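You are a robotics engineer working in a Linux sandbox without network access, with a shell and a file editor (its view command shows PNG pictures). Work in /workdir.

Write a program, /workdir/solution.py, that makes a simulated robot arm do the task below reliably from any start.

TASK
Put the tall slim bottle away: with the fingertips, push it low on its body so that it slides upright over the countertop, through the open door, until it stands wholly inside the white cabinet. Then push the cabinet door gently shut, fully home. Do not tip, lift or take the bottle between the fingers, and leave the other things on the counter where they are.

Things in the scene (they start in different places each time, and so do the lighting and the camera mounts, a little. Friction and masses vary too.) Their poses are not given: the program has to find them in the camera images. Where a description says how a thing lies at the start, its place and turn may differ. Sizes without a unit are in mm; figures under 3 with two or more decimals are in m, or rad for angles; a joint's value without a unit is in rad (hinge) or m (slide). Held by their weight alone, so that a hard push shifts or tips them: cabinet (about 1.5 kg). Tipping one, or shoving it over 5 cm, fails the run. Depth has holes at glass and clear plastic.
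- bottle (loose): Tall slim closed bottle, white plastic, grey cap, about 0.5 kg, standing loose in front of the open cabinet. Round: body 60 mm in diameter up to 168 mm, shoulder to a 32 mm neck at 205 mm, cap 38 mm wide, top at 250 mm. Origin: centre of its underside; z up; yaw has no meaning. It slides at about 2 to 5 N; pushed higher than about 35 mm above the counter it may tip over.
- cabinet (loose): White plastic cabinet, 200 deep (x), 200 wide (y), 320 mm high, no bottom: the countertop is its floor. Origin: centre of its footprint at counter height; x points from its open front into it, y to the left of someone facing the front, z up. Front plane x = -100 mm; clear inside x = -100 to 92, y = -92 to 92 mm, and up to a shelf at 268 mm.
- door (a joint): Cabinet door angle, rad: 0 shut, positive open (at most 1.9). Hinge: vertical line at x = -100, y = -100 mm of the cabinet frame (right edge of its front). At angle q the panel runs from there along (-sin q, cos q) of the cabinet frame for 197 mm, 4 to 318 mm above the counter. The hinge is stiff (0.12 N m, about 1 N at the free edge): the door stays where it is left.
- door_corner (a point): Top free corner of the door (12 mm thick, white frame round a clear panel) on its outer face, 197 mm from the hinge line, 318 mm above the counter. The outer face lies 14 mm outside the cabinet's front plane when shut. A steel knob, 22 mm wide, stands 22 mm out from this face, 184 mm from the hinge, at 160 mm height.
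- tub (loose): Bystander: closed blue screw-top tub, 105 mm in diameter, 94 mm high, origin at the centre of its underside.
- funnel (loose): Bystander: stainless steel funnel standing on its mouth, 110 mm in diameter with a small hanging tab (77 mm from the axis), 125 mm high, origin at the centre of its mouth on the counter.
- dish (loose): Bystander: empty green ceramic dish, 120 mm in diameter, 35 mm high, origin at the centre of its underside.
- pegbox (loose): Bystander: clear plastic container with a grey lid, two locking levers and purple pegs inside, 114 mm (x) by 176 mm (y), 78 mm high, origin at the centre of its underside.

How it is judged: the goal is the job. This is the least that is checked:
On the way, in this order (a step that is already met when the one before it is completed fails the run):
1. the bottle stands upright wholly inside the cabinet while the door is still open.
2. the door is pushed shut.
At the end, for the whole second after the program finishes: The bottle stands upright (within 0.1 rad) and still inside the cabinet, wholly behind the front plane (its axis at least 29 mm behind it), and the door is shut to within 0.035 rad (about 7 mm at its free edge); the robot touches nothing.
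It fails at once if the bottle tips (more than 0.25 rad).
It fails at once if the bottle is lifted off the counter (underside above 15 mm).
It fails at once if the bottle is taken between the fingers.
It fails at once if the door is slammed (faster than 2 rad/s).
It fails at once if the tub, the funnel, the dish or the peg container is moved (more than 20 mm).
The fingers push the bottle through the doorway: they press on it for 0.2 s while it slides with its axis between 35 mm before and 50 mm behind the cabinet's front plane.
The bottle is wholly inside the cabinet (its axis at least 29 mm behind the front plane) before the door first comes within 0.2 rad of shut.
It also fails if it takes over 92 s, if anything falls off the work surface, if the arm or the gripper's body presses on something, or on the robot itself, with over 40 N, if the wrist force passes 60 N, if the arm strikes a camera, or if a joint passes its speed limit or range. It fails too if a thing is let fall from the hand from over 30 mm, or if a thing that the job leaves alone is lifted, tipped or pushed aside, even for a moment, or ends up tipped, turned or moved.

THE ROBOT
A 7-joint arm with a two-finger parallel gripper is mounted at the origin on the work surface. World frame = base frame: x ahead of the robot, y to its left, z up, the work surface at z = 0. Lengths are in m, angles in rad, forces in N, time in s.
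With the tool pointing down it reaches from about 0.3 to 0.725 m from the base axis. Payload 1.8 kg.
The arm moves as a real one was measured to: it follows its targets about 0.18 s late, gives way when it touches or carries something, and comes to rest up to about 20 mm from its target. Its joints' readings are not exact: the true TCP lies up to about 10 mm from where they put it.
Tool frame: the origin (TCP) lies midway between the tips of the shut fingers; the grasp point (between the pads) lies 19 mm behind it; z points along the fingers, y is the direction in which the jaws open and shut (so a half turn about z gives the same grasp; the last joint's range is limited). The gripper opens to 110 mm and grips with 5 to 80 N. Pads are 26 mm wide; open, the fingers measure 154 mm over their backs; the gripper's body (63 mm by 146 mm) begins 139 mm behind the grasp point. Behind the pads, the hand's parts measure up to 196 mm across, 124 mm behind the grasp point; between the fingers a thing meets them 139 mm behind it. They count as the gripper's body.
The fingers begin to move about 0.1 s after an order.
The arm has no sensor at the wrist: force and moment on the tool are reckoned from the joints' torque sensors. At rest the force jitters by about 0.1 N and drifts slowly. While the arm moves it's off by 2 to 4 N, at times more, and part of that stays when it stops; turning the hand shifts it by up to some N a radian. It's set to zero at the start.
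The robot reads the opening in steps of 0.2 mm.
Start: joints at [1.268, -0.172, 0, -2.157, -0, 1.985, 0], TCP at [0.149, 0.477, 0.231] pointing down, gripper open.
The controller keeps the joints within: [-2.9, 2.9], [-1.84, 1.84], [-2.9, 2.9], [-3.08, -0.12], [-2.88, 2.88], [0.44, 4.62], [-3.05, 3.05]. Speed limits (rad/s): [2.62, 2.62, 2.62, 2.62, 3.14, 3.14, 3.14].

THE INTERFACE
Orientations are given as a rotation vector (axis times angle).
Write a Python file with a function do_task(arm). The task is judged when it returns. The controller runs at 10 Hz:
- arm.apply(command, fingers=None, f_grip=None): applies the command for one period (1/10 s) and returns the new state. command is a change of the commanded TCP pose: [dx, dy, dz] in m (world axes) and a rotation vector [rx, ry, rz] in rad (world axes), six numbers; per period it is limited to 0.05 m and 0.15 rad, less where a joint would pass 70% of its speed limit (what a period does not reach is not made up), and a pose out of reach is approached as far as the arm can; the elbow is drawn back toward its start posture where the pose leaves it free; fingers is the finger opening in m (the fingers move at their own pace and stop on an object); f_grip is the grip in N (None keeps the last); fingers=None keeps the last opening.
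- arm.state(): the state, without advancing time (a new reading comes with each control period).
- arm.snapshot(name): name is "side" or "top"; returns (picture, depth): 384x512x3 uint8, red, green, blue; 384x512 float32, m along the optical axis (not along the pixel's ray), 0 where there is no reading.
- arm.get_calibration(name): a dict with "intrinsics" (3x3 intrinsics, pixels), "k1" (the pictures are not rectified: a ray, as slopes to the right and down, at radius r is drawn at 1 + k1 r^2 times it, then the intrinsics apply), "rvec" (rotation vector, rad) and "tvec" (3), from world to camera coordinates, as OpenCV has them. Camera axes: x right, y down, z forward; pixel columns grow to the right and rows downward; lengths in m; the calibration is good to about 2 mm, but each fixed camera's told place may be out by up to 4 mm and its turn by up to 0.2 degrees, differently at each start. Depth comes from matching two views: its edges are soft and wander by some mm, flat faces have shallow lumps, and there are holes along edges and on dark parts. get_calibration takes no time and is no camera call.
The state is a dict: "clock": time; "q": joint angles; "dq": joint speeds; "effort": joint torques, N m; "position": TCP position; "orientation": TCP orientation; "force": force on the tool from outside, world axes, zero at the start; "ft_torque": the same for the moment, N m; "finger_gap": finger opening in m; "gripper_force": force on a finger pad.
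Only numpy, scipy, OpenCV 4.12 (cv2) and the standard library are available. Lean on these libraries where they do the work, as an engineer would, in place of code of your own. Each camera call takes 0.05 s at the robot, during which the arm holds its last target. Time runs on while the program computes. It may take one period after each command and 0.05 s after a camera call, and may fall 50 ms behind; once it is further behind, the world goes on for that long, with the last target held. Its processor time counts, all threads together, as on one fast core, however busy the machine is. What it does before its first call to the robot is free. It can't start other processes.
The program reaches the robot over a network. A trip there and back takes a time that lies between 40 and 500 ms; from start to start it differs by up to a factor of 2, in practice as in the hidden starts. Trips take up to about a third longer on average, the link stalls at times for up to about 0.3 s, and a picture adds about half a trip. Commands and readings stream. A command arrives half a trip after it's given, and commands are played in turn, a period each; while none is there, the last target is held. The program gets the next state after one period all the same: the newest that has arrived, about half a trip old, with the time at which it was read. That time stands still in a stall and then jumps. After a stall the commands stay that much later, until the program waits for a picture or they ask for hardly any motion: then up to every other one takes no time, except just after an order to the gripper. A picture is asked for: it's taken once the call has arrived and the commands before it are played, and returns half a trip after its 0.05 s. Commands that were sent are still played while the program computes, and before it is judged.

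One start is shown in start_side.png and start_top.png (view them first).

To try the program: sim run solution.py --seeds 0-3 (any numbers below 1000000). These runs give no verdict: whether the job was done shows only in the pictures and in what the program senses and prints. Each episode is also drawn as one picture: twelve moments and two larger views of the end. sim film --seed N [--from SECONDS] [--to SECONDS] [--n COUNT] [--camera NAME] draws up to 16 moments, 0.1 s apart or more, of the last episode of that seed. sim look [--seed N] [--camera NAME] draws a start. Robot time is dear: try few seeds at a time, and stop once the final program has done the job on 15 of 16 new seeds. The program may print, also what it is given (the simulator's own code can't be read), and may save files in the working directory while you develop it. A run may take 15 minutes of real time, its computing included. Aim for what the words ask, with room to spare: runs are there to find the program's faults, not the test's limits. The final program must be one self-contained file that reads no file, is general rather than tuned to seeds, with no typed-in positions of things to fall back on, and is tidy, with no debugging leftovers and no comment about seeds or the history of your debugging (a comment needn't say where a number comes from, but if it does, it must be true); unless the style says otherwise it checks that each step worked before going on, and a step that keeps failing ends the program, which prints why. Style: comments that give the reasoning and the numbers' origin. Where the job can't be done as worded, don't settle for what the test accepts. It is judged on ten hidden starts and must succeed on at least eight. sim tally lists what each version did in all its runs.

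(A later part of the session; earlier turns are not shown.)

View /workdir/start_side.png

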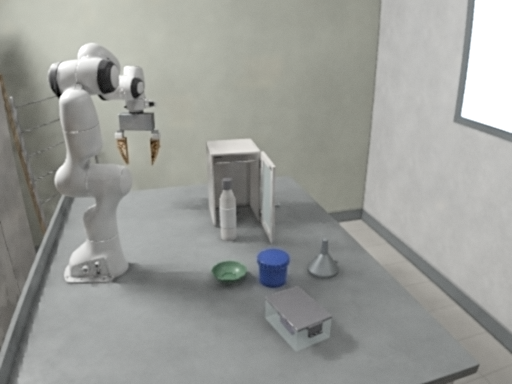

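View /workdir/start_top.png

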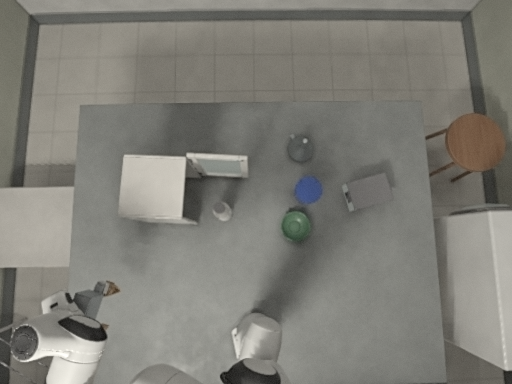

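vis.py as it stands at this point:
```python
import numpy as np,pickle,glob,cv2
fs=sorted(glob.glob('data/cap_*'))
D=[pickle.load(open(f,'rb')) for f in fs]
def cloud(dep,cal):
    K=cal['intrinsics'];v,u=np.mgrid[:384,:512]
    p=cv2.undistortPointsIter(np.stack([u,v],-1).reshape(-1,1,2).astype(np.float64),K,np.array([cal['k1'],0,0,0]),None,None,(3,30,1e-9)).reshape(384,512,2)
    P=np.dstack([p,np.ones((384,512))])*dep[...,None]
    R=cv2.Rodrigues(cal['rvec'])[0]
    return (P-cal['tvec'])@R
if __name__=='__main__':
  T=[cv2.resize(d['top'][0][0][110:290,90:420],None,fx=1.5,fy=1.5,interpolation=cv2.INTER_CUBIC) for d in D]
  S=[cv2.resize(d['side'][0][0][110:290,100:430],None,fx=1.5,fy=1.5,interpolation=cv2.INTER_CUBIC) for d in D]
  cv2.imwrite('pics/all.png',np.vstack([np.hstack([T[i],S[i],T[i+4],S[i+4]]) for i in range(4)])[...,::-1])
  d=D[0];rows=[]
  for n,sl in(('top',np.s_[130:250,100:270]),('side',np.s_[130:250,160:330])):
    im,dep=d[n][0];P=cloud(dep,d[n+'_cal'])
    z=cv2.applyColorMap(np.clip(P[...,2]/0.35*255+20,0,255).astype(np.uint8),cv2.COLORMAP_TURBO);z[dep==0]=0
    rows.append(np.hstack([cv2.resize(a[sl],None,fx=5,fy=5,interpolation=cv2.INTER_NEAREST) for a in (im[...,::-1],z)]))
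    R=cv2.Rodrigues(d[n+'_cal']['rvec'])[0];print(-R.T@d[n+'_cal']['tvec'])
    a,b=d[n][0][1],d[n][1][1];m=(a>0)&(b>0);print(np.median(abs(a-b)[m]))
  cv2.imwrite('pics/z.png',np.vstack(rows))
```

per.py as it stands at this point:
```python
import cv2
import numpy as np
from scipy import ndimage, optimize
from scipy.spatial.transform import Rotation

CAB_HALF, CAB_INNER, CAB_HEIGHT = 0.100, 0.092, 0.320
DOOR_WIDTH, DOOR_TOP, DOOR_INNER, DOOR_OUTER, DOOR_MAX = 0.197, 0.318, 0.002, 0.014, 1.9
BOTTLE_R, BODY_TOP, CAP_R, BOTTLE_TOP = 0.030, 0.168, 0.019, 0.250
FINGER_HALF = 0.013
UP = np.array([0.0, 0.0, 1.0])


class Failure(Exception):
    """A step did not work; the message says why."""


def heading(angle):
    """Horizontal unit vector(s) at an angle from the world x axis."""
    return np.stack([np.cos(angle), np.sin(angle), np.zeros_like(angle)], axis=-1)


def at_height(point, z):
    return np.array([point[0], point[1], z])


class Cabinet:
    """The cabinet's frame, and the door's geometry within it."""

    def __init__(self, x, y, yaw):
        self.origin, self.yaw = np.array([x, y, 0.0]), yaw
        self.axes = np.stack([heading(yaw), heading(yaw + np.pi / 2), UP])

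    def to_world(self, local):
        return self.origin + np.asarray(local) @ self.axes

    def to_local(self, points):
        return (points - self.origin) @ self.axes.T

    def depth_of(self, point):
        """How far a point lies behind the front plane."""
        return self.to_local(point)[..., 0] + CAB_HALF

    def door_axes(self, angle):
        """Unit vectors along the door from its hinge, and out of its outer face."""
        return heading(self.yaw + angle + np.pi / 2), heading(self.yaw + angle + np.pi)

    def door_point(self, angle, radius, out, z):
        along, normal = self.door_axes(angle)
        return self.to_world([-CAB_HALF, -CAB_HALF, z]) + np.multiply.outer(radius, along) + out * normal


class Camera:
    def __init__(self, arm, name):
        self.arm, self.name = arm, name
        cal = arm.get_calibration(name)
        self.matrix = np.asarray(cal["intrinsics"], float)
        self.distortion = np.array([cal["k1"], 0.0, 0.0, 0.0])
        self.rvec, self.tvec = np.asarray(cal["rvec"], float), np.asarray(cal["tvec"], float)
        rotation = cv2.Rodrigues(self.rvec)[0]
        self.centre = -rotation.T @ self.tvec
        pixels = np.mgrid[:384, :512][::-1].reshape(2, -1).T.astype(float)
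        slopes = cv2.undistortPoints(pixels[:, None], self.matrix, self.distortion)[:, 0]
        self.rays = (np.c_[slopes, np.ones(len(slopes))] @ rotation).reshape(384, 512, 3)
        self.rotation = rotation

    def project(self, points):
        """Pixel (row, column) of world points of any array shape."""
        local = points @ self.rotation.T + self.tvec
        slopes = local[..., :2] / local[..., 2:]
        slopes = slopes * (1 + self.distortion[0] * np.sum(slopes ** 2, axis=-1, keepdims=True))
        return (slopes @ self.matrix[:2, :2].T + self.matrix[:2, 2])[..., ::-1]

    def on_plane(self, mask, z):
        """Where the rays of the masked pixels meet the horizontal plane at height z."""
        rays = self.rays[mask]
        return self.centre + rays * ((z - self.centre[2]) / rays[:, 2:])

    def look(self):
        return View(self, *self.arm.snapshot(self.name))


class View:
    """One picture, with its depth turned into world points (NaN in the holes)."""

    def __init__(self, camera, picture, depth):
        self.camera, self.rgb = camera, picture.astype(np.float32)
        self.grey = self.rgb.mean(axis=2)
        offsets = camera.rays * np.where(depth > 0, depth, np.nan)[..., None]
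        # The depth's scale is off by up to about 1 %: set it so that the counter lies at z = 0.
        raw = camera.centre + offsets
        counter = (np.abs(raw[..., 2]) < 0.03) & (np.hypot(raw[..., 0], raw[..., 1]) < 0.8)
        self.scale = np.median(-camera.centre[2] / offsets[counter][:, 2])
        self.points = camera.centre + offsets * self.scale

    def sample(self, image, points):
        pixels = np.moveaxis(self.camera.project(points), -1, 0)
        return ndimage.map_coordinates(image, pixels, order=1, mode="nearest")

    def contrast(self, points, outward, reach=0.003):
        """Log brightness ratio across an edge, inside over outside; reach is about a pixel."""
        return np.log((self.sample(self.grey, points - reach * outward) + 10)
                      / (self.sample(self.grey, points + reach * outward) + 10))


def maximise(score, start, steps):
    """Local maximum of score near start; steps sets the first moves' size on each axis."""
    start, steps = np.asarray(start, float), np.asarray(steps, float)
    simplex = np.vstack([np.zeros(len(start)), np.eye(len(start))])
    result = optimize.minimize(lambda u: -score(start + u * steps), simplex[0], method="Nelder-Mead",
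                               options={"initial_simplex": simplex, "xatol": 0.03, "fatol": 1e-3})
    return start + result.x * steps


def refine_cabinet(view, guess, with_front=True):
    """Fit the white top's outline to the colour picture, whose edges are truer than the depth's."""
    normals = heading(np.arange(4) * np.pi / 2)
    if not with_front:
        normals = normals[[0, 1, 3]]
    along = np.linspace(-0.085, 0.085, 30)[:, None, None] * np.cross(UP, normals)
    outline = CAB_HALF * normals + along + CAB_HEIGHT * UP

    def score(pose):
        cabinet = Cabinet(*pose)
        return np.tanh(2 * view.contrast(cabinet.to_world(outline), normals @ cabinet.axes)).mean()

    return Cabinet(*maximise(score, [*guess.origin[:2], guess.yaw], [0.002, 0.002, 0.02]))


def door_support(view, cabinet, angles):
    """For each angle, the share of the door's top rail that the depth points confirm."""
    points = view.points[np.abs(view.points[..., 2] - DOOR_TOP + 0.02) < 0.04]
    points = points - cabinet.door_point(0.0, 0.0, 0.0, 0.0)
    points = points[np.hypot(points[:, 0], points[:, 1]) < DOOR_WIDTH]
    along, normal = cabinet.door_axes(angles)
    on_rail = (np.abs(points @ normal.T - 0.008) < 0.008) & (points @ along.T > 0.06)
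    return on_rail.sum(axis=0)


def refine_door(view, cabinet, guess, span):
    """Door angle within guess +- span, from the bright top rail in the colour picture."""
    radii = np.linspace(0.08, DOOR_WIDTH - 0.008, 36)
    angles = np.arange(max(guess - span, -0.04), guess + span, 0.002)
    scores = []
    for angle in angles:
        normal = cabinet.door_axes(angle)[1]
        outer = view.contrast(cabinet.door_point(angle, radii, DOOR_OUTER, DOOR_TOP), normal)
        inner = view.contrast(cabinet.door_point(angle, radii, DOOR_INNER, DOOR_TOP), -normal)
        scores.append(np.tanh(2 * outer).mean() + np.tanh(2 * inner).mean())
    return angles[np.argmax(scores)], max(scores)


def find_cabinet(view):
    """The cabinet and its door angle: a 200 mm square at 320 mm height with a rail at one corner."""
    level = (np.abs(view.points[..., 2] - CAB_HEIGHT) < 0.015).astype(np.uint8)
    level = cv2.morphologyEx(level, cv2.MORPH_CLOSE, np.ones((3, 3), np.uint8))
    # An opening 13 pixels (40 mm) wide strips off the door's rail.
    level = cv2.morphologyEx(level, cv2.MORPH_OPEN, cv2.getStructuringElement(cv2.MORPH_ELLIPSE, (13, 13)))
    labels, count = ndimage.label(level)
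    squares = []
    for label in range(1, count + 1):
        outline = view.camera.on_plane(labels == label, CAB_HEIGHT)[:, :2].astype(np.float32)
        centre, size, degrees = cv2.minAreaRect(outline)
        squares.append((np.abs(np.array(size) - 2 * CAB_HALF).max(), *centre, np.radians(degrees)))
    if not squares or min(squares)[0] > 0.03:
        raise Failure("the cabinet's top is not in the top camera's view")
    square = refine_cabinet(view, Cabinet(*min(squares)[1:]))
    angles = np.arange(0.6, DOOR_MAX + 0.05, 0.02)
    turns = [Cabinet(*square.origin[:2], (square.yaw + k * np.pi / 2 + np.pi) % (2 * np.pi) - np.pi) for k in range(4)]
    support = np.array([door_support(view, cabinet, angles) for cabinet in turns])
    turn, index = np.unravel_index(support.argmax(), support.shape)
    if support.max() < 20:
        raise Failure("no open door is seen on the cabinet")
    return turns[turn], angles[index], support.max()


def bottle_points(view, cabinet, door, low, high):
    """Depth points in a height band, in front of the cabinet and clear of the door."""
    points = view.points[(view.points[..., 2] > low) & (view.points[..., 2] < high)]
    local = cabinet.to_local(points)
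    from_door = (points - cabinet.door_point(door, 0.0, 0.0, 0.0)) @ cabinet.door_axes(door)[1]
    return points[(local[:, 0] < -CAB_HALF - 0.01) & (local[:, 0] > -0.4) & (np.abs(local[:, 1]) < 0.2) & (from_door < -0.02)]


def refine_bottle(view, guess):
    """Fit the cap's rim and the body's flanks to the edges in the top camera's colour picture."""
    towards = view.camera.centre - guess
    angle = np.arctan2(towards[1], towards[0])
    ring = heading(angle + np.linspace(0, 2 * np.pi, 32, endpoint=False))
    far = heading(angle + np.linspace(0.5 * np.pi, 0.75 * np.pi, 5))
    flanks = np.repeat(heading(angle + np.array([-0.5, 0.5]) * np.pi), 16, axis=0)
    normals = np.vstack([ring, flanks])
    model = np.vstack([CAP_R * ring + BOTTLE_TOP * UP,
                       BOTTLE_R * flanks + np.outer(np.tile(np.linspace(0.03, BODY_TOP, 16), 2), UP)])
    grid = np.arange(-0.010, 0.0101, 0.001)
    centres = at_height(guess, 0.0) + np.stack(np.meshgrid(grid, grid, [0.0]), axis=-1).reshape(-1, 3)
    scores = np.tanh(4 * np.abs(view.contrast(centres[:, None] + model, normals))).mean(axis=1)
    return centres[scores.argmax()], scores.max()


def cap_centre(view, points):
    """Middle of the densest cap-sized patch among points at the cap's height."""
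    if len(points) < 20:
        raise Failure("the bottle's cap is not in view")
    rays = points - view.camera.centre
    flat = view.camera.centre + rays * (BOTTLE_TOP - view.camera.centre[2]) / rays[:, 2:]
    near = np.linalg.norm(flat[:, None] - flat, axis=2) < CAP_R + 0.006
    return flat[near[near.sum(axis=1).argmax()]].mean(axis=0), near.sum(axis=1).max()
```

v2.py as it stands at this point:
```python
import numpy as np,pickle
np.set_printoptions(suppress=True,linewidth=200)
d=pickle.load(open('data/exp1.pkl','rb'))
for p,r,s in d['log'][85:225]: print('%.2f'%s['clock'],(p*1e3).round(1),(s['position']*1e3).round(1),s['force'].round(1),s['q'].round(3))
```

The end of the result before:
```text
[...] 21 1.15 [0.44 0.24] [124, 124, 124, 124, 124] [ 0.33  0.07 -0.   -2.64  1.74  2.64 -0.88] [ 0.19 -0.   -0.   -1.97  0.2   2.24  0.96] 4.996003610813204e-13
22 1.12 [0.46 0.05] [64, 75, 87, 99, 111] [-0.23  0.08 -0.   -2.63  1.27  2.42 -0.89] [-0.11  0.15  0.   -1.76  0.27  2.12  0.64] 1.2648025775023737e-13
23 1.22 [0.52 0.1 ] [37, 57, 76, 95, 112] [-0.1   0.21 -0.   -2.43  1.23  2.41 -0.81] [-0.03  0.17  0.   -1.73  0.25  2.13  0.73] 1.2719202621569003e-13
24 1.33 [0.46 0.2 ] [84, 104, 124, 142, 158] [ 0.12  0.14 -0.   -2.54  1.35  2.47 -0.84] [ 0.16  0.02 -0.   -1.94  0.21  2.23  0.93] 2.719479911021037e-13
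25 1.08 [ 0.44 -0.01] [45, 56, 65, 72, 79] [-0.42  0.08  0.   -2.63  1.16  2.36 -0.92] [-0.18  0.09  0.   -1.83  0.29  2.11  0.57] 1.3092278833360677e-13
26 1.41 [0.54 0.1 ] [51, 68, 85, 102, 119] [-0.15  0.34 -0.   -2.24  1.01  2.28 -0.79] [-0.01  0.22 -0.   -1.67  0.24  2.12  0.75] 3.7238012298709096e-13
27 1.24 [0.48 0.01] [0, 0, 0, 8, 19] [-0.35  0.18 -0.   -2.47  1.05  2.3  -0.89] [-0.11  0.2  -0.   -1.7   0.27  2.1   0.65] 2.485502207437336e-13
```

```bash
cd /workdir; cat >> tc.py <<'E'
for t in (50,54,58,62):
    R=tool(yaw,np.radians(t));L=(P-tip)@R
    for a,b_,c,e in B[3:]:
        dd=np.linalg.norm(np.maximum(0,np.c_[abs(L[:,0])-a,abs(L[:,1])-b_,abs(L[:,2]+(c+e)/2)-(e-c)/2]),axis=1);print(t,int(dd.min()*1e3),P[dd.argmin()]*1e3,L[dd.argmin()]*1e3)
cv2.imwrite('pics/z.png',cv2.resize(np.hstack([d['top'][0][0][100:300,120:420],d['side'][0][0][130:330,130:430]]),None,fx=3,fy=3,interpolation=cv2.INTER_CUBIC)[...,::-1])
E
python3 tc.py | tail -8
```

View /workdir/pics/z.png

```text
50 0 [ 423.04 -140.32   96.3 ] [  -0.24   72.99 -163.46]
50 50 [ 489.77 -213.6    96.66] [  86.56  109.39 -194.48]
54 8 [ 418.4  -149.48  114.88] [  -1.68   81.51 -178.98]
54 56 [ 418.4  -149.48  114.88] [  -1.68   81.51 -178.98]
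58 19 [ 422.62 -143.15  104.66] [   0.27   92.98 -160.29]
58 63 [ 418.4  -149.48  114.88] [  -1.68   93.8  -172.86]
62 31 [ 422.62 -143.15  104.66] [   0.27  103.93 -153.41]
62 73 [ 418.4  -149.48  114.88] [  -1.68  105.63 -165.89]
```

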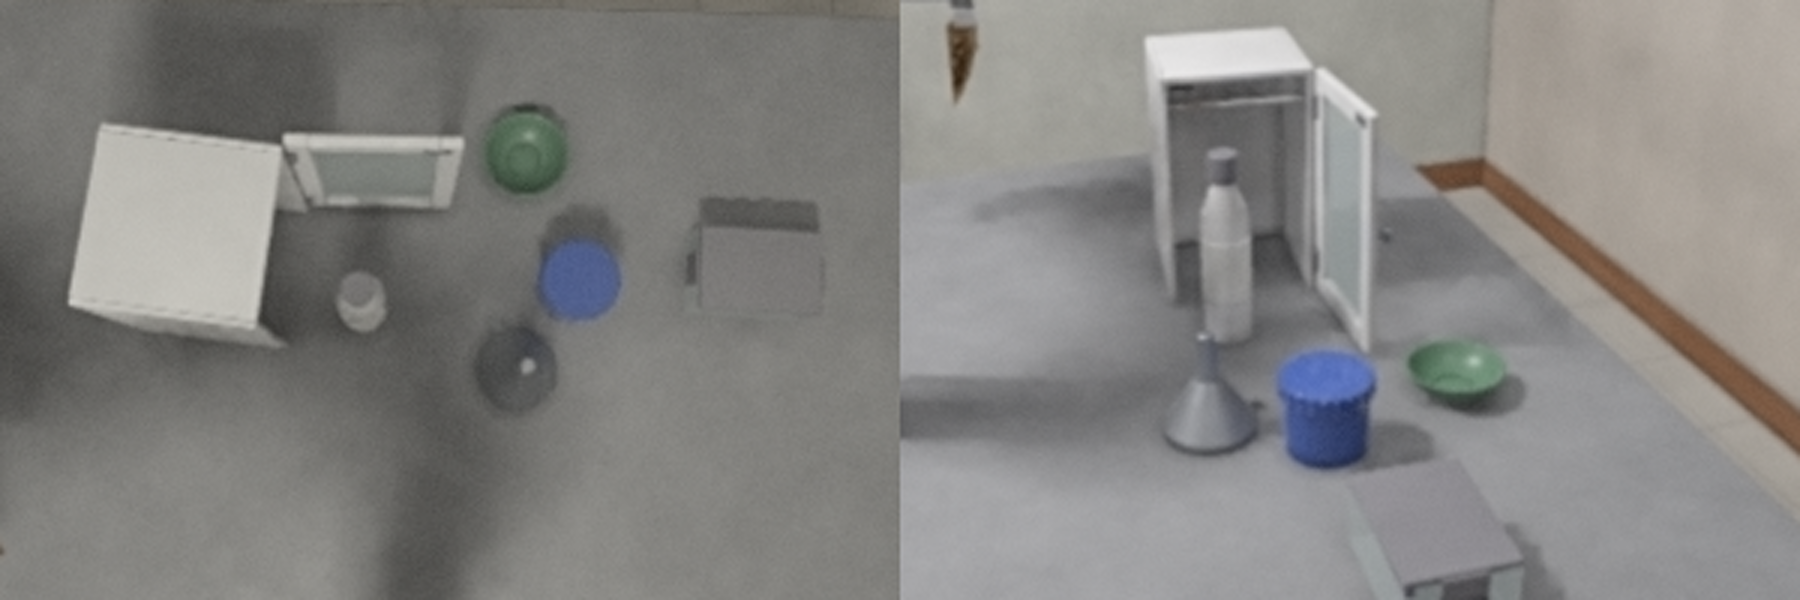

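```bash
cd /workdir; cat > solution.py <<'E'
"""Slide the bottle into the cabinet with the fingertips, then push the door shut.

The fingers stay shut throughout. Their tips then form one straight edge, 26 mm wide. Held
level, that edge is a flat pusher: a round bottle follows it as long as it touches the flat.
So the push is made in short strokes, and between them the top camera measures both bottle
and fingertips. Measuring both with one camera cancels its mounting error and the error of
the joint readings.

The door is closed in two parts. Its outer face is turned away from the robot, so it is first
swung from above, which takes under 1 N. It is then seated low down: at the top, about 5 N
would rock the 1.5 kg cabinet (15 N x 100 mm / 300 mm).

Units are m, rad, N and s.
"""
from collections import deque

import cv2
import numpy as np
from scipy import ndimage, optimize
from scipy.spatial.transform import Rotation

PERIOD = 0.1
UP = np.array([0.0, 0.0, 1.0])

# Sizes from the task description.
CAB_HALF, CAB_HEIGHT = 0.100, 0.320
DOOR_WIDTH, DOOR_TOP, DOOR_MAX = 0.197, 0.318, 1.9
DOOR_INNER, DOOR_OUTER = 0.002, 0.014  # the door's faces, measured out from the hinge line
BOTTLE_R, BODY_TOP, CAP_R, BOTTLE_TOP = 0.030, 0.168, 0.019, 0.250
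FINGER_HALF = 0.013

# The shut fingers' wedge, read off a close picture: distance behind the tip, half thickness.
WEDGE = ([0.0, 0.020, 0.040, 0.070], [0.001, 0.011, 0.021, 0.031])
# Boxes round the hand in the tool frame (lower corner, upper corner). Pad width and gripper body
# are from the description; the rest is estimated from pictures.
HAND_BOXES = np.array([
    [[-0.013, -0.025, -0.050], [0.013, 0.025, 0.000]],  # fingertips
    [[-0.020, -0.045, -0.158], [0.020, 0.045, -0.050]],  # fingers and their holders
    [[-0.032, -0.073, -0.235], [0.032, 0.073, -0.158]],  # gripper body
    [[-0.050, -0.050, -0.300], [0.080, 0.080, -0.235]],  # flange, with the last link's lobe
    [[-0.060, -0.060, -0.400], [0.060, 0.060, -0.300]],  # wrist
])
WRIST_BEHIND_TIP = 0.348  # from the start pose and the arm's kinematics
WRIST_MIN_RADIUS = 0.23  # about here the elbow is folded to its limit

TRAVEL_Z = 0.39  # 70 mm over the cabinet, the tallest thing on the counter
PUSH_Z = 0.018  # midway between the counter and the 35 mm above which the bottle may tip
PUSH_SPEED = 0.025
STROKE = 0.045  # short enough that the bottle cannot drift off the 26 mm edge unseen
LAST_LOOK_DEPTH = -0.035  # deeper than this, the cabinet's top begins to hide the cap
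GOAL_DEPTH = 0.075  # the axis may stand 29 to 162 mm deep; here the wrist still stays outside
INSIDE_DEPTH = 0.045  # the 29 mm needed, plus the error of the side camera's depth
SWUNG_ANGLE = 0.3  # the swing stops well short of the frame, whatever the arm's error
SHUT_ANGLE = 0.012  # 2.4 mm at the free edge, a third of what is allowed


class Failure(Exception):
    """A step did not work; the message says why."""


# ---------------------------------------------------------------------------- geometry

def heading(angle):
    """Horizontal unit vector(s) at an angle from the world x axis."""
    return np.stack([np.cos(angle), np.sin(angle), np.zeros_like(angle)], axis=-1)


def bearing(vector):
    return np.arctan2(vector[1], vector[0])


def at_height(point, z):
    return np.array([point[0], point[1], z])


def tool_rotation(yaw, pitch):
    """Fingers pointing along yaw and pitch below the horizontal, their tip edge level."""
    z = np.cos(pitch) * heading(yaw) - np.sin(pitch) * UP
    x = heading(yaw - np.pi / 2)
    return Rotation.from_matrix(np.column_stack([x, np.cross(z, x), z]))


class Cabinet:
    """The cabinet's frame, and the door's geometry within it."""

    def __init__(self, x, y, yaw):
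        self.origin, self.yaw = np.array([x, y, 0.0]), yaw
        self.axes = np.stack([heading(yaw), heading(yaw + np.pi / 2), UP])

    def to_world(self, local):
        return self.origin + np.asarray(local) @ self.axes

    def to_local(self, points):
        return (points - self.origin) @ self.axes.T

    def depth_of(self, points):
        """How far points lie behind the front plane."""
        return self.to_local(points)[..., 0] + CAB_HALF

    def door_axes(self, angle):
        """Unit vectors along the door from its hinge, and out of its outer face."""
        return heading(self.yaw + angle + np.pi / 2), heading(self.yaw + angle + np.pi)

    def door_point(self, angle, radius, out, z):
        along, normal = self.door_axes(angle)
        return self.to_world([-CAB_HALF, -CAB_HALF, z]) + np.multiply.outer(radius, along) + out * normal


# ---------------------------------------------------------------------------- seeing
# Depth finds each thing to about 10 mm; a fit to the colour picture's edges then refines it.

class Camera:
    def __init__(self, arm, name):
        self.arm, self.name = arm, name
        calibration = arm.get_calibration(name)
        self.matrix = np.asarray(calibration["intrinsics"], float)
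        self.distortion = np.array([calibration["k1"], 0.0, 0.0, 0.0])
        self.rotation = cv2.Rodrigues(np.asarray(calibration["rvec"], float))[0]
        self.shift = np.asarray(calibration["tvec"], float)
        self.centre = -self.rotation.T @ self.shift
        pixels = np.mgrid[:384, :512][::-1].reshape(2, -1).T.astype(float)
        slopes = cv2.undistortPoints(pixels[:, None], self.matrix, self.distortion)[:, 0]
        self.rays = (np.c_[slopes, np.ones(len(slopes))] @ self.rotation).reshape(384, 512, 3)

    def project(self, points):
        """Pixel (row, column) of world points. cv2.projectPoints would also compute Jacobians,
        which is slow for the searches below."""
        local = points @ self.rotation.T + self.shift
        slopes = local[..., :2] / local[..., 2:]
        slopes = slopes * (1 + self.distortion[0] * np.sum(slopes ** 2, axis=-1, keepdims=True))
        return (slopes @ self.matrix[:2, :2].T + self.matrix[:2, 2])[..., ::-1]

    def slide_to_height(self, points, z):
        """Move points along their rays to a known height, which removes their depth error."""
        rays = points - self.centre
        return self.centre + rays * (z - self.centre[2]) / rays[:, 2:]

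    def look(self):
        return View(self, *self.arm.snapshot(self.name))


class View:
    """One picture, with its depth turned into world points (NaN in the holes)."""

    def __init__(self, camera, picture, depth):
        self.camera = camera
        rgb = picture.astype(np.float32)
        self.grey = rgb.mean(axis=2) + 10  # the 10 keeps noise in dark parts from looking like edges
        self.orange = (rgb[..., 0] - rgb[..., 2]) / self.grey
        offsets = camera.rays * np.where(depth > 0, depth, np.nan)[..., None]
        # The depth's scale is off by up to about 1 %: set it so that the counter lies at z = 0.
        raw = camera.centre + offsets
        counter = (np.abs(raw[..., 2]) < 0.03) & (np.hypot(raw[..., 0], raw[..., 1]) < 0.8)
        self.points = camera.centre + offsets * np.median(-camera.centre[2] / offsets[counter][:, 2])

    def between(self, low, high):
        return self.points[(self.points[..., 2] > low) & (self.points[..., 2] < high)]

    def across(self, image, points, outward):
        """Image values 3 mm (about a pixel) inside and outside an outline."""
        pixels = self.camera.project(np.stack([points - 0.003 * outward, points + 0.003 * outward]))
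        return ndimage.map_coordinates(image, np.moveaxis(pixels, -1, 0), order=1, mode="nearest")

    def contrast(self, points, outward):
        """How much brighter inside an outline than outside, -1 to 1, whatever the lighting."""
        inside, outside = self.across(self.grey, points, outward)
        return np.tanh(2 * np.log(inside / outside))


def shifts_within(reach, step):
    """A square grid of horizontal shifts."""
    line = np.arange(-reach, reach + step / 2, step)
    return np.stack(np.meshgrid(line, line, [0.0]), axis=-1).reshape(-1, 3)


def refine_cabinet(view, guess, with_front=True):
    """Fit the white top's outline. The front edge is left out when the door may lie along it."""
    normals = heading(np.pi / 2 * np.array([0, 1, 2, 3] if with_front else [0, 1, 3]))
    along = np.linspace(-0.085, 0.085, 30)[:, None, None] * np.cross(UP, normals)
    outline = CAB_HALF * normals + along + CAB_HEIGHT * UP

    def cost(pose):
        cabinet = Cabinet(*pose)
        return -view.contrast(cabinet.to_world(outline), normals @ cabinet.axes).mean()

    start = np.array([*guess.origin[:2], guess.yaw])
    simplex = start + np.vstack([np.zeros(3), np.diag([0.002, 0.002, 0.02])])
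    fit = optimize.minimize(cost, start, method="Nelder-Mead",
                            options={"initial_simplex": simplex, "xatol": 2e-4, "fatol": 1e-3})
    return Cabinet(*fit.x)


def door_support(view, cabinet, angles):
    """For each door angle, the number of depth points that lie on its top rail."""
    points = view.between(DOOR_TOP - 0.06, DOOR_TOP + 0.02) - cabinet.door_point(0.0, 0.0, 0.0, 0.0)
    points = points[np.hypot(points[:, 0], points[:, 1]) < DOOR_WIDTH]
    along, normal = cabinet.door_axes(angles)
    middle = (DOOR_INNER + DOOR_OUTER) / 2
    return np.sum((np.abs(points @ normal.T - middle) < 0.008) & (points @ along.T > 0.06), axis=0)


def measure_door(view, cabinet, low, high):
    """The door angle between low and high that puts the bright top rail where it is seen."""
    radii = np.linspace(0.08, DOOR_WIDTH - 0.008, 36)
    angles = np.arange(low, high, 0.002)
    normal = cabinet.door_axes(angles)[1]
    outer = view.contrast(cabinet.door_point(angles, radii, DOOR_OUTER, DOOR_TOP), normal).mean(axis=0)
    inner = view.contrast(cabinet.door_point(angles, radii, DOOR_INNER, DOOR_TOP), -normal).mean(axis=0)
    # Near shut, the rail's inner edge merges with the cabinet's top and must not count.
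    best = np.argmax(outer + np.clip((angles - 0.05) / 0.1, 0, 1) * inner)
    if outer[best] < 0.1:
        raise Failure("the door's top rail cannot be made out")
    return angles[best]


def find_cabinet(view):
    """The cabinet and its door angle: a 200 mm square, 320 mm up, with a rail at one corner."""
    level = (np.abs(view.points[..., 2] - CAB_HEIGHT) < 0.015).astype(np.uint8)
    level = cv2.morphologyEx(level, cv2.MORPH_CLOSE, np.ones((3, 3), np.uint8))
    # An opening 13 pixels (40 mm) wide strips off the door's rail.
    level = cv2.morphologyEx(level, cv2.MORPH_OPEN, cv2.getStructuringElement(cv2.MORPH_ELLIPSE, (13, 13)))
    labels, count = ndimage.label(level)
    squares = []
    for label in range(1, count + 1):
        patch = view.camera.slide_to_height(view.camera.centre + view.camera.rays[labels == label], CAB_HEIGHT)
        centre, size, degrees = cv2.minAreaRect(patch[:, :2].astype(np.float32))
        squares.append((np.abs(np.array(size) - 2 * CAB_HALF).max(), *centre, np.radians(degrees)))
    if not squares or min(squares)[0] > 0.03:
        raise Failure("the cabinet's top is not in the top camera's view")
    square = refine_cabinet(view, Cabinet(*min(squares)[1:]))
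    # Only one of the square's four turns puts the hinge where an open door is seen.
    turns = [Cabinet(*square.origin[:2], square.yaw + k * np.pi / 2) for k in range(4)]
    angles = np.arange(0.6, DOOR_MAX + 0.05, 0.02)
    support = np.array([door_support(view, cabinet, angles) for cabinet in turns])
    if support.max() < 30:
        raise Failure("no open door is seen on the cabinet")
    turn, index = np.unravel_index(support.argmax(), support.shape)
    return turns[turn], measure_door(view, turns[turn], angles[index] - 0.1, angles[index] + 0.1)


def find_bottle(view, cabinet, door, expected=None):
    """The foot of the bottle's axis, seen from above while it stands before the cabinet.
    A cap at full height also shows that the bottle is upright."""
    points = view.between(BOTTLE_TOP - 0.015, BOTTLE_TOP + 0.02)
    depth, side = cabinet.depth_of(points), cabinet.to_local(points)[:, 1]
    from_door = (points - cabinet.door_point(door, 0.0, 0.0, 0.0)) @ cabinet.door_axes(door)[1]
    keep = (depth < -0.012) & (depth > -0.3) & (np.abs(side) < 0.18) & (from_door < -0.02)
    if expected is not None:
        keep &= np.linalg.norm((points - expected)[:, :2], axis=1) < 0.04
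    if keep.sum() < 15:
        raise Failure("no upright bottle is seen in front of the cabinet")
    points = view.camera.slide_to_height(points[keep], BOTTLE_TOP)
    near = np.linalg.norm(points[:, None] - points, axis=2) < CAP_R + 0.006
    guess = at_height(points[near[near.sum(axis=1).argmax()]].mean(axis=0), 0.0)

    # The cap's rim and the body's two flanks; they may be lighter or darker than the counter.
    facing = bearing(view.camera.centre - guess)
    rim = heading(np.linspace(0, 2 * np.pi, 32, endpoint=False))
    flanks = np.repeat(heading(facing + np.array([-0.5, 0.5]) * np.pi), 16, axis=0)
    heights = np.tile(np.linspace(0.03, BODY_TOP, 16), 2)
    outline = np.vstack([CAP_R * rim + BOTTLE_TOP * UP, BOTTLE_R * flanks + np.outer(heights, UP)])
    centres = guess + shifts_within(0.012, 0.001)
    contrast = view.contrast(centres[:, None] + outline, np.vstack([rim, flanks]))
    return centres[np.tanh(2 * np.abs(contrast)).mean(axis=1).argmax()]


def find_bottle_from_side(view, expected):
    """The foot of the bottle's axis within 60 mm of expected, from the side camera's depth."""
    body = view.between(0.04, BODY_TOP)
    body = body[np.linalg.norm((body - expected)[:, :2], axis=1) < 0.1]
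    toward = heading(bearing(view.camera.centre - expected))
    centres = expected + shifts_within(0.06, 0.003)
    spokes = body[:, :2] - centres[:, None, :2]
    # Only the near half of a cylinder can be seen, and nothing may lie just in front of it.
    radius = np.linalg.norm(spokes, axis=2)
    on_surface = np.exp(-((radius - BOTTLE_R) / 0.008) ** 2) * (spokes @ toward[:2] > 0.5 * BOTTLE_R)
    centre = centres[on_surface.sum(axis=1).argmax()]
    neck = view.between(0.19, BOTTLE_TOP)
    over_foot = np.sum(np.linalg.norm((neck - centre)[:, :2], axis=1) < 0.04)
    if on_surface.sum(axis=1).max() < 60 or over_foot < 15:
        raise Failure("the side camera does not see the bottle standing where it should")
    return centre


def find_fingertips(view, expected, rotation):
    """The middle of the orange tip edge, at the height the arm reports."""
    x_axis, y_axis, z_axis = rotation.as_matrix().T
    near = np.sign((view.camera.centre - expected) @ x_axis) * x_axis

    def wedge_edge(behind, face, side):
        return (np.outer(face * np.interp(behind, *WEDGE), y_axis) - np.outer(behind, z_axis)
                + FINGER_HALF * side)

    # Seen from above, the outline is the tip edge, the upper face's far edge and the lower
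    # face's near edge. The tool's y axis points down and back.
    outline = np.vstack([np.outer(np.linspace(-0.009, 0.009, 8), x_axis),
                         wedge_edge(np.linspace(0.015, 0.06, 8), -1, -near),
                         wedge_edge(np.linspace(0.005, 0.022, 8), 1, near)])
    outward = np.repeat([heading(bearing(z_axis)), -near, near], 8, axis=0)
    tips = expected + shifts_within(0.018, 0.001)
    inside, outside = view.across(view.orange, tips[:, None] + outline, outward)
    scores = (inside - outside).mean(axis=1)
    if scores.max() < 0.08:
        raise Failure("the fingertips are not seen where the arm reports them")
    return tips[scores.argmax()]


def insist(measure, tries=3):
    """Repeat a measurement that fails: each picture has its own holes and noise."""
    for _ in range(tries - 1):
        try:
            return measure()
        except Failure:
            pass
    return measure()


# ---------------------------------------------------------------------------- moving

class Hand:
    """Moves the fingertips to places given in the top camera's version of the world."""

    GAIN = 0.08  # per period: stable with the up to 1 s that arm and network lag together
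    MAX_TRIM = 0.015  # joint friction left the tips up to 8 mm off in free moves
    LAG = 5  # periods from giving a target to reading the arm there, typically

    def __init__(self, arm):
        self.arm, self.state = arm, arm.state()
        self.goal = np.array(self.state["position"], float)
        self.rotation = Rotation.from_rotvec(self.state["orientation"])
        self.sent = self.goal.copy()
        self.offset = np.zeros(3)  # seen tip minus reported tip
        self.trim = np.zeros(3)  # integral correction for joint friction
        self.goals = deque([self.goal], maxlen=self.LAG)
        self.forces = deque([np.zeros(3)], maxlen=4)

    @property
    def tip(self):
        return self.state["position"] + self.offset

    @property
    def force(self):
        """Averaged over 0.4 s, as single readings jump by 2 N or more in motion."""
        return np.mean(self.forces, axis=0)

    def step(self, goal, rotation):
        target = goal - self.offset + self.trim
        turn = (rotation * self.rotation.inv()).as_rotvec()
        self.state = self.arm.apply(np.r_[target - self.sent, turn], fingers=0.0, f_grip=20)
        self.goal, self.rotation, self.sent = goal, rotation, target
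        self.goals.append(goal)
        self.forces.append(np.array(self.state["force"]))

    def correct(self, error):
        self.trim = np.clip(self.trim + self.GAIN * error, -self.MAX_TRIM, self.MAX_TRIM)

    def follow(self, path, speed, rotation=None, steer=False, max_force=20.0):
        """Run along a polyline, starting and stopping softly. With steer, error across the path
        is trimmed away; error along it is mostly lag and is left alone."""
        path = np.vstack([self.goal, path])
        distance = np.r_[0, np.cumsum(np.linalg.norm(np.diff(path, axis=0), axis=1))]
        first = self.rotation
        turn = np.zeros(3) if rotation is None else (rotation * first.inv()).as_rotvec()
        # Turning at 0.7 rad/s keeps the joints far from the limit at which commands get clipped.
        steps = int(max(distance[-1] / speed, np.linalg.norm(turn) / 0.7) / PERIOD) + 5
        pace = np.minimum(np.minimum(np.arange(1, steps + 1), np.arange(steps, 0, -1)), 5)
        resting_force = self.force
        for share in np.cumsum(pace) / pace.sum():
            goal = np.array([np.interp(share * distance[-1], distance, axis) for axis in path.T])
            if steer:
                direction = (goal - self.goals[0]) / (np.linalg.norm(goal - self.goals[0]) + 1e-9)
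                error = self.goals[0] - self.tip
                self.correct(error - (error @ direction) * direction)
            self.step(goal, Rotation.from_rotvec(share * turn) * first)
            if np.linalg.norm(self.force - resting_force) > max_force:
                self.give_way()
                raise Failure("the hand met more resistance than it should")

    def give_way(self):
        """Take the load off by going back over the last half second's way."""
        for goal in reversed(list(self.goals)):
            self.step(goal, self.rotation)

    def rest(self):
        """Wait until the commands under way are played and the arm has stopped."""
        recent = deque(maxlen=3)
        for count in range(15):
            self.step(self.goal, self.rotation)
            recent.append(self.tip)
            if count >= self.LAG and np.linalg.norm(recent[-1] - recent[0]) < 0.0008:
                return

    def settle(self, tolerance=0.002):
        """Come to rest and trim the remaining error away, for 2 s at most."""
        self.rest()
        for _ in range(20):
            if np.linalg.norm(self.goal - self.tip) < tolerance:
                return
            self.correct(self.goal - self.tip)
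            self.step(self.goal, self.rotation)

    def locate(self, view):
        """Learn the joint readings' error from a picture taken at rest. The arm is not moved."""
        self.state = self.arm.state()
        reported = np.array(self.state["position"])
        offset = find_fingertips(view, reported, Rotation.from_rotvec(self.state["orientation"])) - reported
        self.goal = self.goal + offset - self.offset
        self.goals.extend([self.goal] * self.LAG)
        self.offset = offset


def clearance(obstacles, tip, rotation):
    """Least distance from the hand to the obstacle points, and from the wrist to its inner limit."""
    axes = rotation.as_matrix()
    local = ((obstacles - tip) @ axes)[:, None]
    gaps = np.linalg.norm(local - np.clip(local, HAND_BOXES[:, 0], HAND_BOXES[:, 1]), axis=2)
    wrist = tip - WRIST_BEHIND_TIP * axes[:, 2]
    return min(gaps.min(), np.hypot(wrist[0], wrist[1]) - WRIST_MIN_RADIUS)


# ---------------------------------------------------------------------------- the job

class Job:
    def __init__(self, arm):
        self.top, self.side = Camera(arm, "top"), Camera(arm, "side")
        self.hand = Hand(arm)

    def survey(self):
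        """Find everything while the arm is still out of both cameras' way."""
        view = self.top.look()
        self.cabinet, self.door = find_cabinet(view)
        self.bottle = find_bottle(view, self.cabinet, self.door)
        # Seeing the bottle with both cameras gives the side camera's error against the top one.
        self.side_error = find_bottle_from_side(self.side.look(), self.bottle) - self.bottle

        # Whatever stands behind the bottle, on a 10 mm grid, and raised by 10 mm because the
        # depth rounds off thin tops such as the funnel's spout.
        things = view.between(0.02, 0.14)
        behind = self.cabinet.depth_of(things) < self.cabinet.depth_of(self.bottle) - 2 * BOTTLE_R
        close = np.linalg.norm(things - self.bottle, axis=1) < 0.35
        off_base = np.hypot(things[:, 0], things[:, 1]) > 0.2
        things = np.unique(np.round(things[behind & close & off_base], 2), axis=0) + 0.01 * UP
        door = [self.cabinet.door_point(self.door, np.linspace(0, DOOR_WIDTH, 11), 0.0, z)
                for z in np.linspace(0, DOOR_TOP, 16)]
        self.obstacles = np.vstack([things, *door])

    def plan_push(self):
        """The yaw and pitch of the push that keep the hand clearest from start to end."""
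        side = self.cabinet.to_local(self.bottle)[1]
        options = []
        # The axis has 62 mm of play to either side; half of that is kept in reserve.
        for goal_side in np.linspace(-0.03, 0.03, 7):
            goal = self.cabinet.to_world([GOAL_DEPTH - CAB_HALF, goal_side, 0.0])
            yaw = bearing(goal - self.bottle)
            tips = [at_height(self.bottle - (BOTTLE_R + 0.015) * heading(yaw), PUSH_Z),
                    at_height(goal - BOTTLE_R * heading(yaw), PUSH_Z)]
            # The wedge's half angle is 28 degrees: near 62 degrees of pitch its upper face would
            # stand upright and push the bottle too high.
            for pitch in np.radians([47, 50, 53, 56]):
                room = min(clearance(self.obstacles, tip, tool_rotation(yaw, pitch)) for tip in tips)
                # 30 mm of room is enough; beyond that prefer a flat hand and a straight way in.
                options.append((min(room, 0.03) - 0.02 * pitch - 0.1 * abs(goal_side - 0.3 * side),
                                room, yaw, pitch))
        _, room, yaw, pitch = max(options)
        if room < 0.0:
            raise Failure("there is no room for the hand behind the bottle")
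        return yaw, pitch

    def behind_bottle(self, yaw, gap, z=PUSH_Z):
        return at_height(self.bottle - (BOTTLE_R + gap) * heading(yaw), z)

    def sight(self):
        """Measure fingertips and bottle in one picture."""
        view = self.top.look()
        self.hand.locate(view)
        self.bottle = find_bottle(view, self.cabinet, self.door, self.bottle)

    def reach_bottle(self):
        """Come down behind the bottle; returns the yaw of the push."""
        hand = self.hand
        yaw, pitch = self.plan_push()
        hand.follow([at_height(hand.goal, TRAVEL_Z)], 0.2)
        if hand.state["finger_gap"] > 0.003:
            hand.rest()
        hand.follow([self.behind_bottle(yaw, 0.05, TRAVEL_Z)], 0.22, tool_rotation(yaw, pitch))
        if hand.state["finger_gap"] > 0.003:
            raise Failure("the fingers did not shut")
        # Stop 100 mm up, where the hand clears all bystanders, to learn the arm's error first.
        hand.follow([self.behind_bottle(yaw, 0.035, 0.10)], 0.16)
        hand.rest()
        insist(self.sight)
        hand.follow([self.behind_bottle(yaw, 0.015, 0.06), self.behind_bottle(yaw, 0.015)], 0.05, steer=True)
        hand.settle()
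        return yaw

    def push_to(self, yaw, depth):
        """Push the bottle straight on until its axis is at the given depth."""
        direction = heading(yaw)
        travel = (depth - self.cabinet.depth_of(self.bottle)) / (direction @ self.cabinet.axes[0])
        # Sliding takes up to 5 N and the reading is off by up to 4 N: 12 N means it is blocked.
        self.hand.follow([self.behind_bottle(yaw, -travel)], PUSH_SPEED, steer=True, max_force=12.0)
        self.hand.rest()
        self.bottle = self.bottle + ((self.hand.tip - self.bottle) @ direction + BOTTLE_R) * direction

    def line_up(self, yaw):
        """Centre the tip edge on the bottle, aimed into the cabinet; returns the new yaw."""
        hand = self.hand
        for _ in range(4):
            insist(self.sight)
            # Where the present line would leave the bottle, and how far off centre the edge is.
            direction = self.cabinet.axes @ heading(yaw)
            arrival = (self.cabinet.to_local(self.bottle)[1]
                       + (GOAL_DEPTH - self.cabinet.depth_of(self.bottle)) * direction[1] / direction[0])
            off_centre = (self.bottle - hand.tip) @ heading(yaw + np.pi / 2)
            if abs(off_centre) < 0.4 * FINGER_HALF and abs(arrival) < 0.04:
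                return yaw
            # Let go of the bottle first, or moving sideways would drag it along.
            gap = (self.bottle - hand.tip) @ heading(yaw) - BOTTLE_R
            hand.follow([hand.goal - max(0.015 - gap, 0.0) * heading(yaw)], 0.04)
            yaw, pitch = self.plan_push()
            hand.follow([self.behind_bottle(yaw, 0.015)], 0.03, tool_rotation(yaw, pitch))
            hand.settle()
        raise Failure("the fingertips cannot be lined up with the bottle")

    def stow_bottle(self):
        hand = self.hand
        yaw = self.reach_bottle()
        for _ in range(6):
            yaw = self.line_up(yaw)
            depth = self.cabinet.depth_of(self.bottle)
            if depth > LAST_LOOK_DEPTH - 0.02:
                break
            self.push_to(yaw, min(depth + STROKE, LAST_LOOK_DEPTH))
        else:
            raise Failure("the bottle does not slide toward the cabinet")

        for _ in range(2):
            self.push_to(yaw, GOAL_DEPTH)
            # Back out the way in, then up: the side camera can then see into the cabinet.
            outside = self.behind_bottle(yaw, self.cabinet.depth_of(self.bottle) + 0.04, PUSH_Z + 0.02)
            hand.follow([outside], 0.08)
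            hand.follow([at_height(outside, TRAVEL_Z)], 0.2)
            expected = self.bottle + self.side_error
            self.bottle = insist(lambda: find_bottle_from_side(self.side.look(), expected)) - self.side_error
            depth = self.cabinet.depth_of(self.bottle)
            if depth > INSIDE_DEPTH:
                print(f"The bottle stands upright, its axis {depth * 1000:.0f} mm inside the cabinet.")
                return
            hand.follow([outside], 0.15)
            hand.follow([self.behind_bottle(yaw, 0.02)], 0.05, steer=True)
            hand.settle()
        hand.follow([outside, at_height(outside, TRAVEL_Z)], 0.1)
        raise Failure("the bottle is not wholly inside the cabinet, so the door stays open")

    def door_angle(self, low, high):
        """Measure the door against the cabinet's top in the same picture."""
        view = self.top.look()
        self.cabinet = refine_cabinet(view, self.cabinet, with_front=False)
        return measure_door(view, self.cabinet, low, high)

    def swing_door(self):
        """Hook the fingertips behind the door's top rail and draw it most of the way round."""
        hand = self.hand
        # Leaning the fingers away from the base brings the far side of the door within reach.
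        rotation = tool_rotation(self.cabinet.yaw - 0.6, np.radians(72))
        for _ in range(2):
            # 40 mm of overlap, well above the knob. The arc begins 0.3 rad (45 mm) early, so the
            # wedge, 30 mm thick on that side at the rail, comes down clear of the door.
            arc = [self.cabinet.door_point(angle, 0.145, DOOR_OUTER + 0.015, DOOR_TOP - 0.04)
                   for angle in np.linspace(self.door + 0.3, SWUNG_ANGLE, 30)]
            hand.follow([at_height(hand.goal, TRAVEL_Z)], 0.2)
            hand.follow([at_height(arc[0], TRAVEL_Z)], 0.18, rotation)
            hand.follow([arc[0]], 0.1)
            hand.follow(arc, 0.06, max_force=10.0)  # 0.4 rad/s, a fifth of a slam
            # Step back and lean the hand away, which uncovers the door for the top camera.
            hand.follow([self.seat_point(SWUNG_ANGLE, 0.06, DOOR_TOP - 0.04)], 0.08,
                        tool_rotation(self.cabinet.yaw, np.radians(48)))
            hand.rest()
            self.door = insist(lambda: self.door_angle(-0.03, DOOR_MAX))
            if self.door < SWUNG_ANGLE + 0.2:
                return
        raise Failure(f"the door does not swing: it stands at {self.door:.2f} rad")

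    def seat_point(self, angle, gap, z=0.10):
        """A place before the door, 135 mm from the hinge so that the hand misses the knob.
        At 100 mm height the cabinet takes 15 N to rock and the hand clears all bystanders."""
        return self.cabinet.door_point(angle, 0.135, DOOR_OUTER + gap, z)

    def seat_door(self):
        """Close the last of the gap in shrinking steps, each sized by the gap that is seen."""
        hand = self.hand
        hand.follow([self.seat_point(self.door, 0.025)], 0.12)
        hand.follow([self.seat_point(self.door, 0.0), self.seat_point(0.06, 0.0)], 0.03, steer=True, max_force=10.0)
        for _ in range(7):
            hand.rest()
            self.door = insist(lambda: self.door_angle(-0.03, SWUNG_ANGLE + 0.25))
            if self.door < SHUT_ANGLE:
                break
            # The extra 1 mm overcomes the joints' friction; the arm yields if it is too much.
            advance = 0.135 * self.door + 0.001
            hand.follow([hand.goal + advance * self.cabinet.axes[0]], 0.012, max_force=8.0)
        hand.follow([self.seat_point(0.0, 0.06, 0.12)], 0.06)
        hand.rest()
        self.door = insist(lambda: self.door_angle(-0.03, SWUNG_ANGLE + 0.25))

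    def shut_door(self):
        self.swing_door()
        for _ in range(2):
            self.seat_door()
            if self.door < 1.5 * SHUT_ANGLE:  # a little slack for the noise between two pictures
                print(f"The door is shut: {self.door:.3f} rad.")
                return
        raise Failure(f"the door will not go home: it stands at {self.door:.3f} rad")


def do_task(arm):
    job = Job(arm)
    try:
        insist(job.survey)
        job.stow_bottle()
        job.shut_door()
    except Failure as reason:
        print(f"Stopped: {reason}.")
E
cat > devtail.py <<'E'

# ---- development logging
import pickle, time
_do=do_task
def do_task(arm):
    np.set_printoptions(suppress=True,precision=1,linewidth=200)
    L=dict(steps=[],shots=[],cal={n:arm.get_calibration(n) for n in('top','side')});J=[]
    class W:
        def state(s):return arm.state()
        def get_calibration(s,n):return arm.get_calibration(n)
        def snapshot(s,n):
            r=arm.snapshot(n);L['shots'].append((n,r,arm.state()));return r
        def apply(s,*a,**k):
            r=arm.apply(*a,**k);h=J[0].hand;L['steps'].append((r,h.goal,h.offset,h.trim));return r
    def wrap(name,info):
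        f=getattr(Job,name)
        def g(s,*a):
            J[:]=[s];r=f(s,*a);print('%.1f'%arm.state()['clock'],name,info(s,r,*a));return r
        setattr(Job,name,g)
    loc=lambda s,p:(s.cabinet.to_local(p)+[.1,0,0])*1e3
    def sv(s,r): L['cab']=(*s.cabinet.origin[:2],s.cabinet.yaw);return '%s yaw %.2f door %.2f b %s sideerr %s'%(s.cabinet.origin[:2]*1e3,s.cabinet.yaw,s.door,loc(s,s.bottle)[:2],s.side_error[:2]*1e3)
    wrap('survey',sv)
    wrap('plan_push',lambda s,r:'%.2f %.0f room %.0f'%(r[0],np.degrees(r[1]),1e3*clearance(s.obstacles,s.behind_bottle(r[0],.015),tool_rotation(*r))))
    def si(s,r):
        y=bearing(s.hand.rotation.as_matrix()[:,2]);d=s.bottle-s.hand.tip
        return 'b %s gap %.1f lat %.1f z %.1f off %s trim %s'%(loc(s,s.bottle)[:2],1e3*(d@heading(y)-.03),1e3*d@heading(y+np.pi/2),s.hand.tip[2]*1e3,s.hand.offset[:2]*1e3,s.hand.trim*1e3)
    wrap('sight',si)
    wrap('push_to',lambda s,r,*a:'b %s tip %s'%(loc(s,s.bottle)[:2],loc(s,s.hand.tip)))
    wrap('stow_bottle',lambda s,r:loc(s,s.bottle)[:2])
    wrap('door_angle',lambda s,r,*a:'%.3f tip %s F %s cab %s %.3f'%(r,loc(s,s.hand.tip),s.cabinet.axes@s.hand.force,(s.cabinet.origin[:2]-L['cab'][:2])*1e3,s.cabinet.yaw-L['cab'][2]))
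    try:_do(W())
    finally:
        q=np.array([s[0]['q'] for s in L['steps']]);print('qmin',q.min(0).round(2).tolist(),'qmax',q.max(0).round(2).tolist())
        fn='data/run_%d_%d.pkl'%(L['cab'][0]*1e3,L['cab'][1]*1e3);print(fn);pickle.dump(L,open(fn,'wb'))
E
cat > tp2.py <<'E'
from solution import *
from vis import D
import time
np.set_printoptions(suppress=True,precision=1,linewidth=200)
class A:
    def __init__(s,d):s.d=d
    def get_calibration(s,n):return s.d[n+'_cal']
    def snapshot(s,n):return s.d[n][0]
    def state(s):return s.d['state']
for i,d in enumerate(D):
    j=Job(A(d));t=time.time();j.survey();t1=time.time();y,p=j.plan_push()
    end=j.behind_bottle(y,-(GOAL_DEPTH-j.cabinet.depth_of(j.bottle)))
    print(i,j.cabinet.to_local(j.bottle)*1e3,'%.2f'%j.door,j.side_error*1e3,'%.2f %.0f'%(y,np.degrees(p)),[int(1e3*clearance(j.obstacles,x,tool_rotation(y,p))) for x in (j.behind_bottle(y,.015),end)],j.cabinet.to_local(end)*1e3,'%.2f %.2f'%(t1-t,time.time()-t1))
E
python3 tp2.py
python3 - <<'E'
from solution import *
import pickle
d=pickle.load(open('data/exp1.pkl','rb'))
class A:
    def get_calibration(s,n):return d['cal'][n]
c=Camera(A(),'top')
for s in d['shots'][:2]:
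    p=s['state']['position'];print(find_fingertips(View(c,*s['top']),p,Rotation.from_rotvec(s['state']['orientation']))-p)
E
```

```text
0 [-203.    24.7    0. ] 1.52 [ 0. -6.  0.] 1.35 47 [92, 39] [-55.5  12.5  18. ] 0.38 0.02
1 [-185.3    5.8    0. ] 1.63 [0. 0. 0.] 1.27 47 [62, 31] [-55.1   1.1  18. ] 0.16 0.03
2 [-203.    46.2    0. ] 1.57 [ 6. -9.  0.] 1.33 47 [32, 63] [-58.   16.7  18. ] 0.15 0.03
3 [-184.8   28.1    0. ] 1.53 [0. 0. 0.] 1.27 47 [70, 44] [-55.8  13.5  18. ] 0.15 0.03
4 [-210.3   50.4    0. ] 1.62 [0. 9. 0.] 1.14 47 [35, 71] [-57.   25.3  18. ] 0.23 0.05
5 [-205.1   19.1    0. ] 1.51 [0. 6. 0.] 1.25 47 [77, 31] [-55.8   3.3  18. ] 0.21 0.04
6 [-196.7   41.8    0. ] 1.71 [12.  9.  0.] 1.20 47 [66, 72] [-57.4  16.   18. ] 0.24 0.04
7 [-173.9   -4.7    0. ] 1.57 [-3.  9.  0.] 1.24 47 [62, 16] [-55.6 -16.8  18. ] 0.21 0.04
8 [-174.4   49.1    0. ] 1.66 [-12.   6.   0.] 1.23 47 [145, 81] [-58.9  18.9  18. ] 0.22 0.04
9 [-221.2   39.5    0. ] 1.61 [ 0. 12.  0.] 1.17 47 [119, 58] [-56.8  14.8  18. ] 0.19 0.02
10 [-175.4    1.1    0. ] 1.53 [6. 9. 0.] 1.22 47 [59, 18] [-55.3  -7.8  18. ] 0.14 0.03
11 [-207.1   22.8    0. ] 1.69 [-3. -3.  0.] 1.41 47 [57, 51] [-55.4  12.1  18. ] 0.14 0.03
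12 [-216.5   38.1    0. ] 1.58 [-3.  3.  0.] 1.18 47 [30, 54] [-56.7  14.6  18. ] 0.14 0.03
13 [-172.4   32.8    0. ] 1.51 [-6.  6.  0.] 1.20 47 [88, 50] [-56.4  14.9  18. ] 0.16 0.03
14 [-196.5   42.9    0. ] 1.64 [-3. -6.  0.] 1.32 47 [131, 68] [-57.5  16.2  18. ] 0.13 0.02
15 [-222.7   42.6    0. ] 1.63 [3. 0. 0.] 1.13 47 [52, 62] [-57.2  15.3  18. ] 0.16 0.03
16 [-204.4   21.2    0. ] 1.55 [ 0. -3.  0.] 1.31 47 [92, 35] [-55.3  11.9  18. ] 0.14 0.02
17 [-230.    50.4    0. ] 1.64 [0. 9. 0.] 1.22 47 [85, 70] [-56.9  24.7  18. ] 0.14 0.03
18 [-197.9   34.9    0. ] 1.71 [ 3. 12.  0.] 1.16 47 [77, 65] [-56.5  14.5  18. ] 0.14 0.03
19 [-187.2   43.8    0. ] 1.56 [0. 0. 0.] 1.09 47 [41, 63] [-57.8  16.8  18. ] 0.15 0.03
20 [-225.6    2.9    0. ] 1.59 [3. 0. 0.] 1.40 47 [61, 24] [-55.    0.4  18. ] 0.14 0.03
21 [-170.9   21.7    0. ] 1.64 [ -3. -12.   0.] 1.22 47 [85, 49] [-55.4  12.4  18. ] 0.14 0.03
22 [-169.1   47.4    0. ] 1.60 [0. 6. 0.] 1.19 47 [76, 75] [-58.7  18.7  18. ] 0.14 0.03
23 [-183.3   12.5    0. ] 1.64 [0. 6. 0.] 1.23 47 [77, 39] [-55.4   2.4  18. ] 0.14 0.03
24 [-174.7   15.     0. ] 1.56 [  3. -21.   0.] 1.34 47 [74, 36] [-55.6   3.1  18. ] 0.13 0.03
25 [-215.6   56.4    0. ] 1.50 [9. 3. 0.] 1.19 47 [44, 64] [-57.9  26.3  18. ] 0.23 0.05
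26 [-182.4   -5.6    0. ] 1.71 [0. 0. 0.] 1.21 47 [60, 29] [-56.5 -25.1  18. ] 0.19 0.04
27 [-196.    36.7    0. ] 1.67 [3. 0. 0.] 1.43 56 [11, 59] [-55.1  31.2  18. ] 0.22 0.05
[0.005 0.002 0.   ]
[ 0.004 -0.003  0.   ]
```

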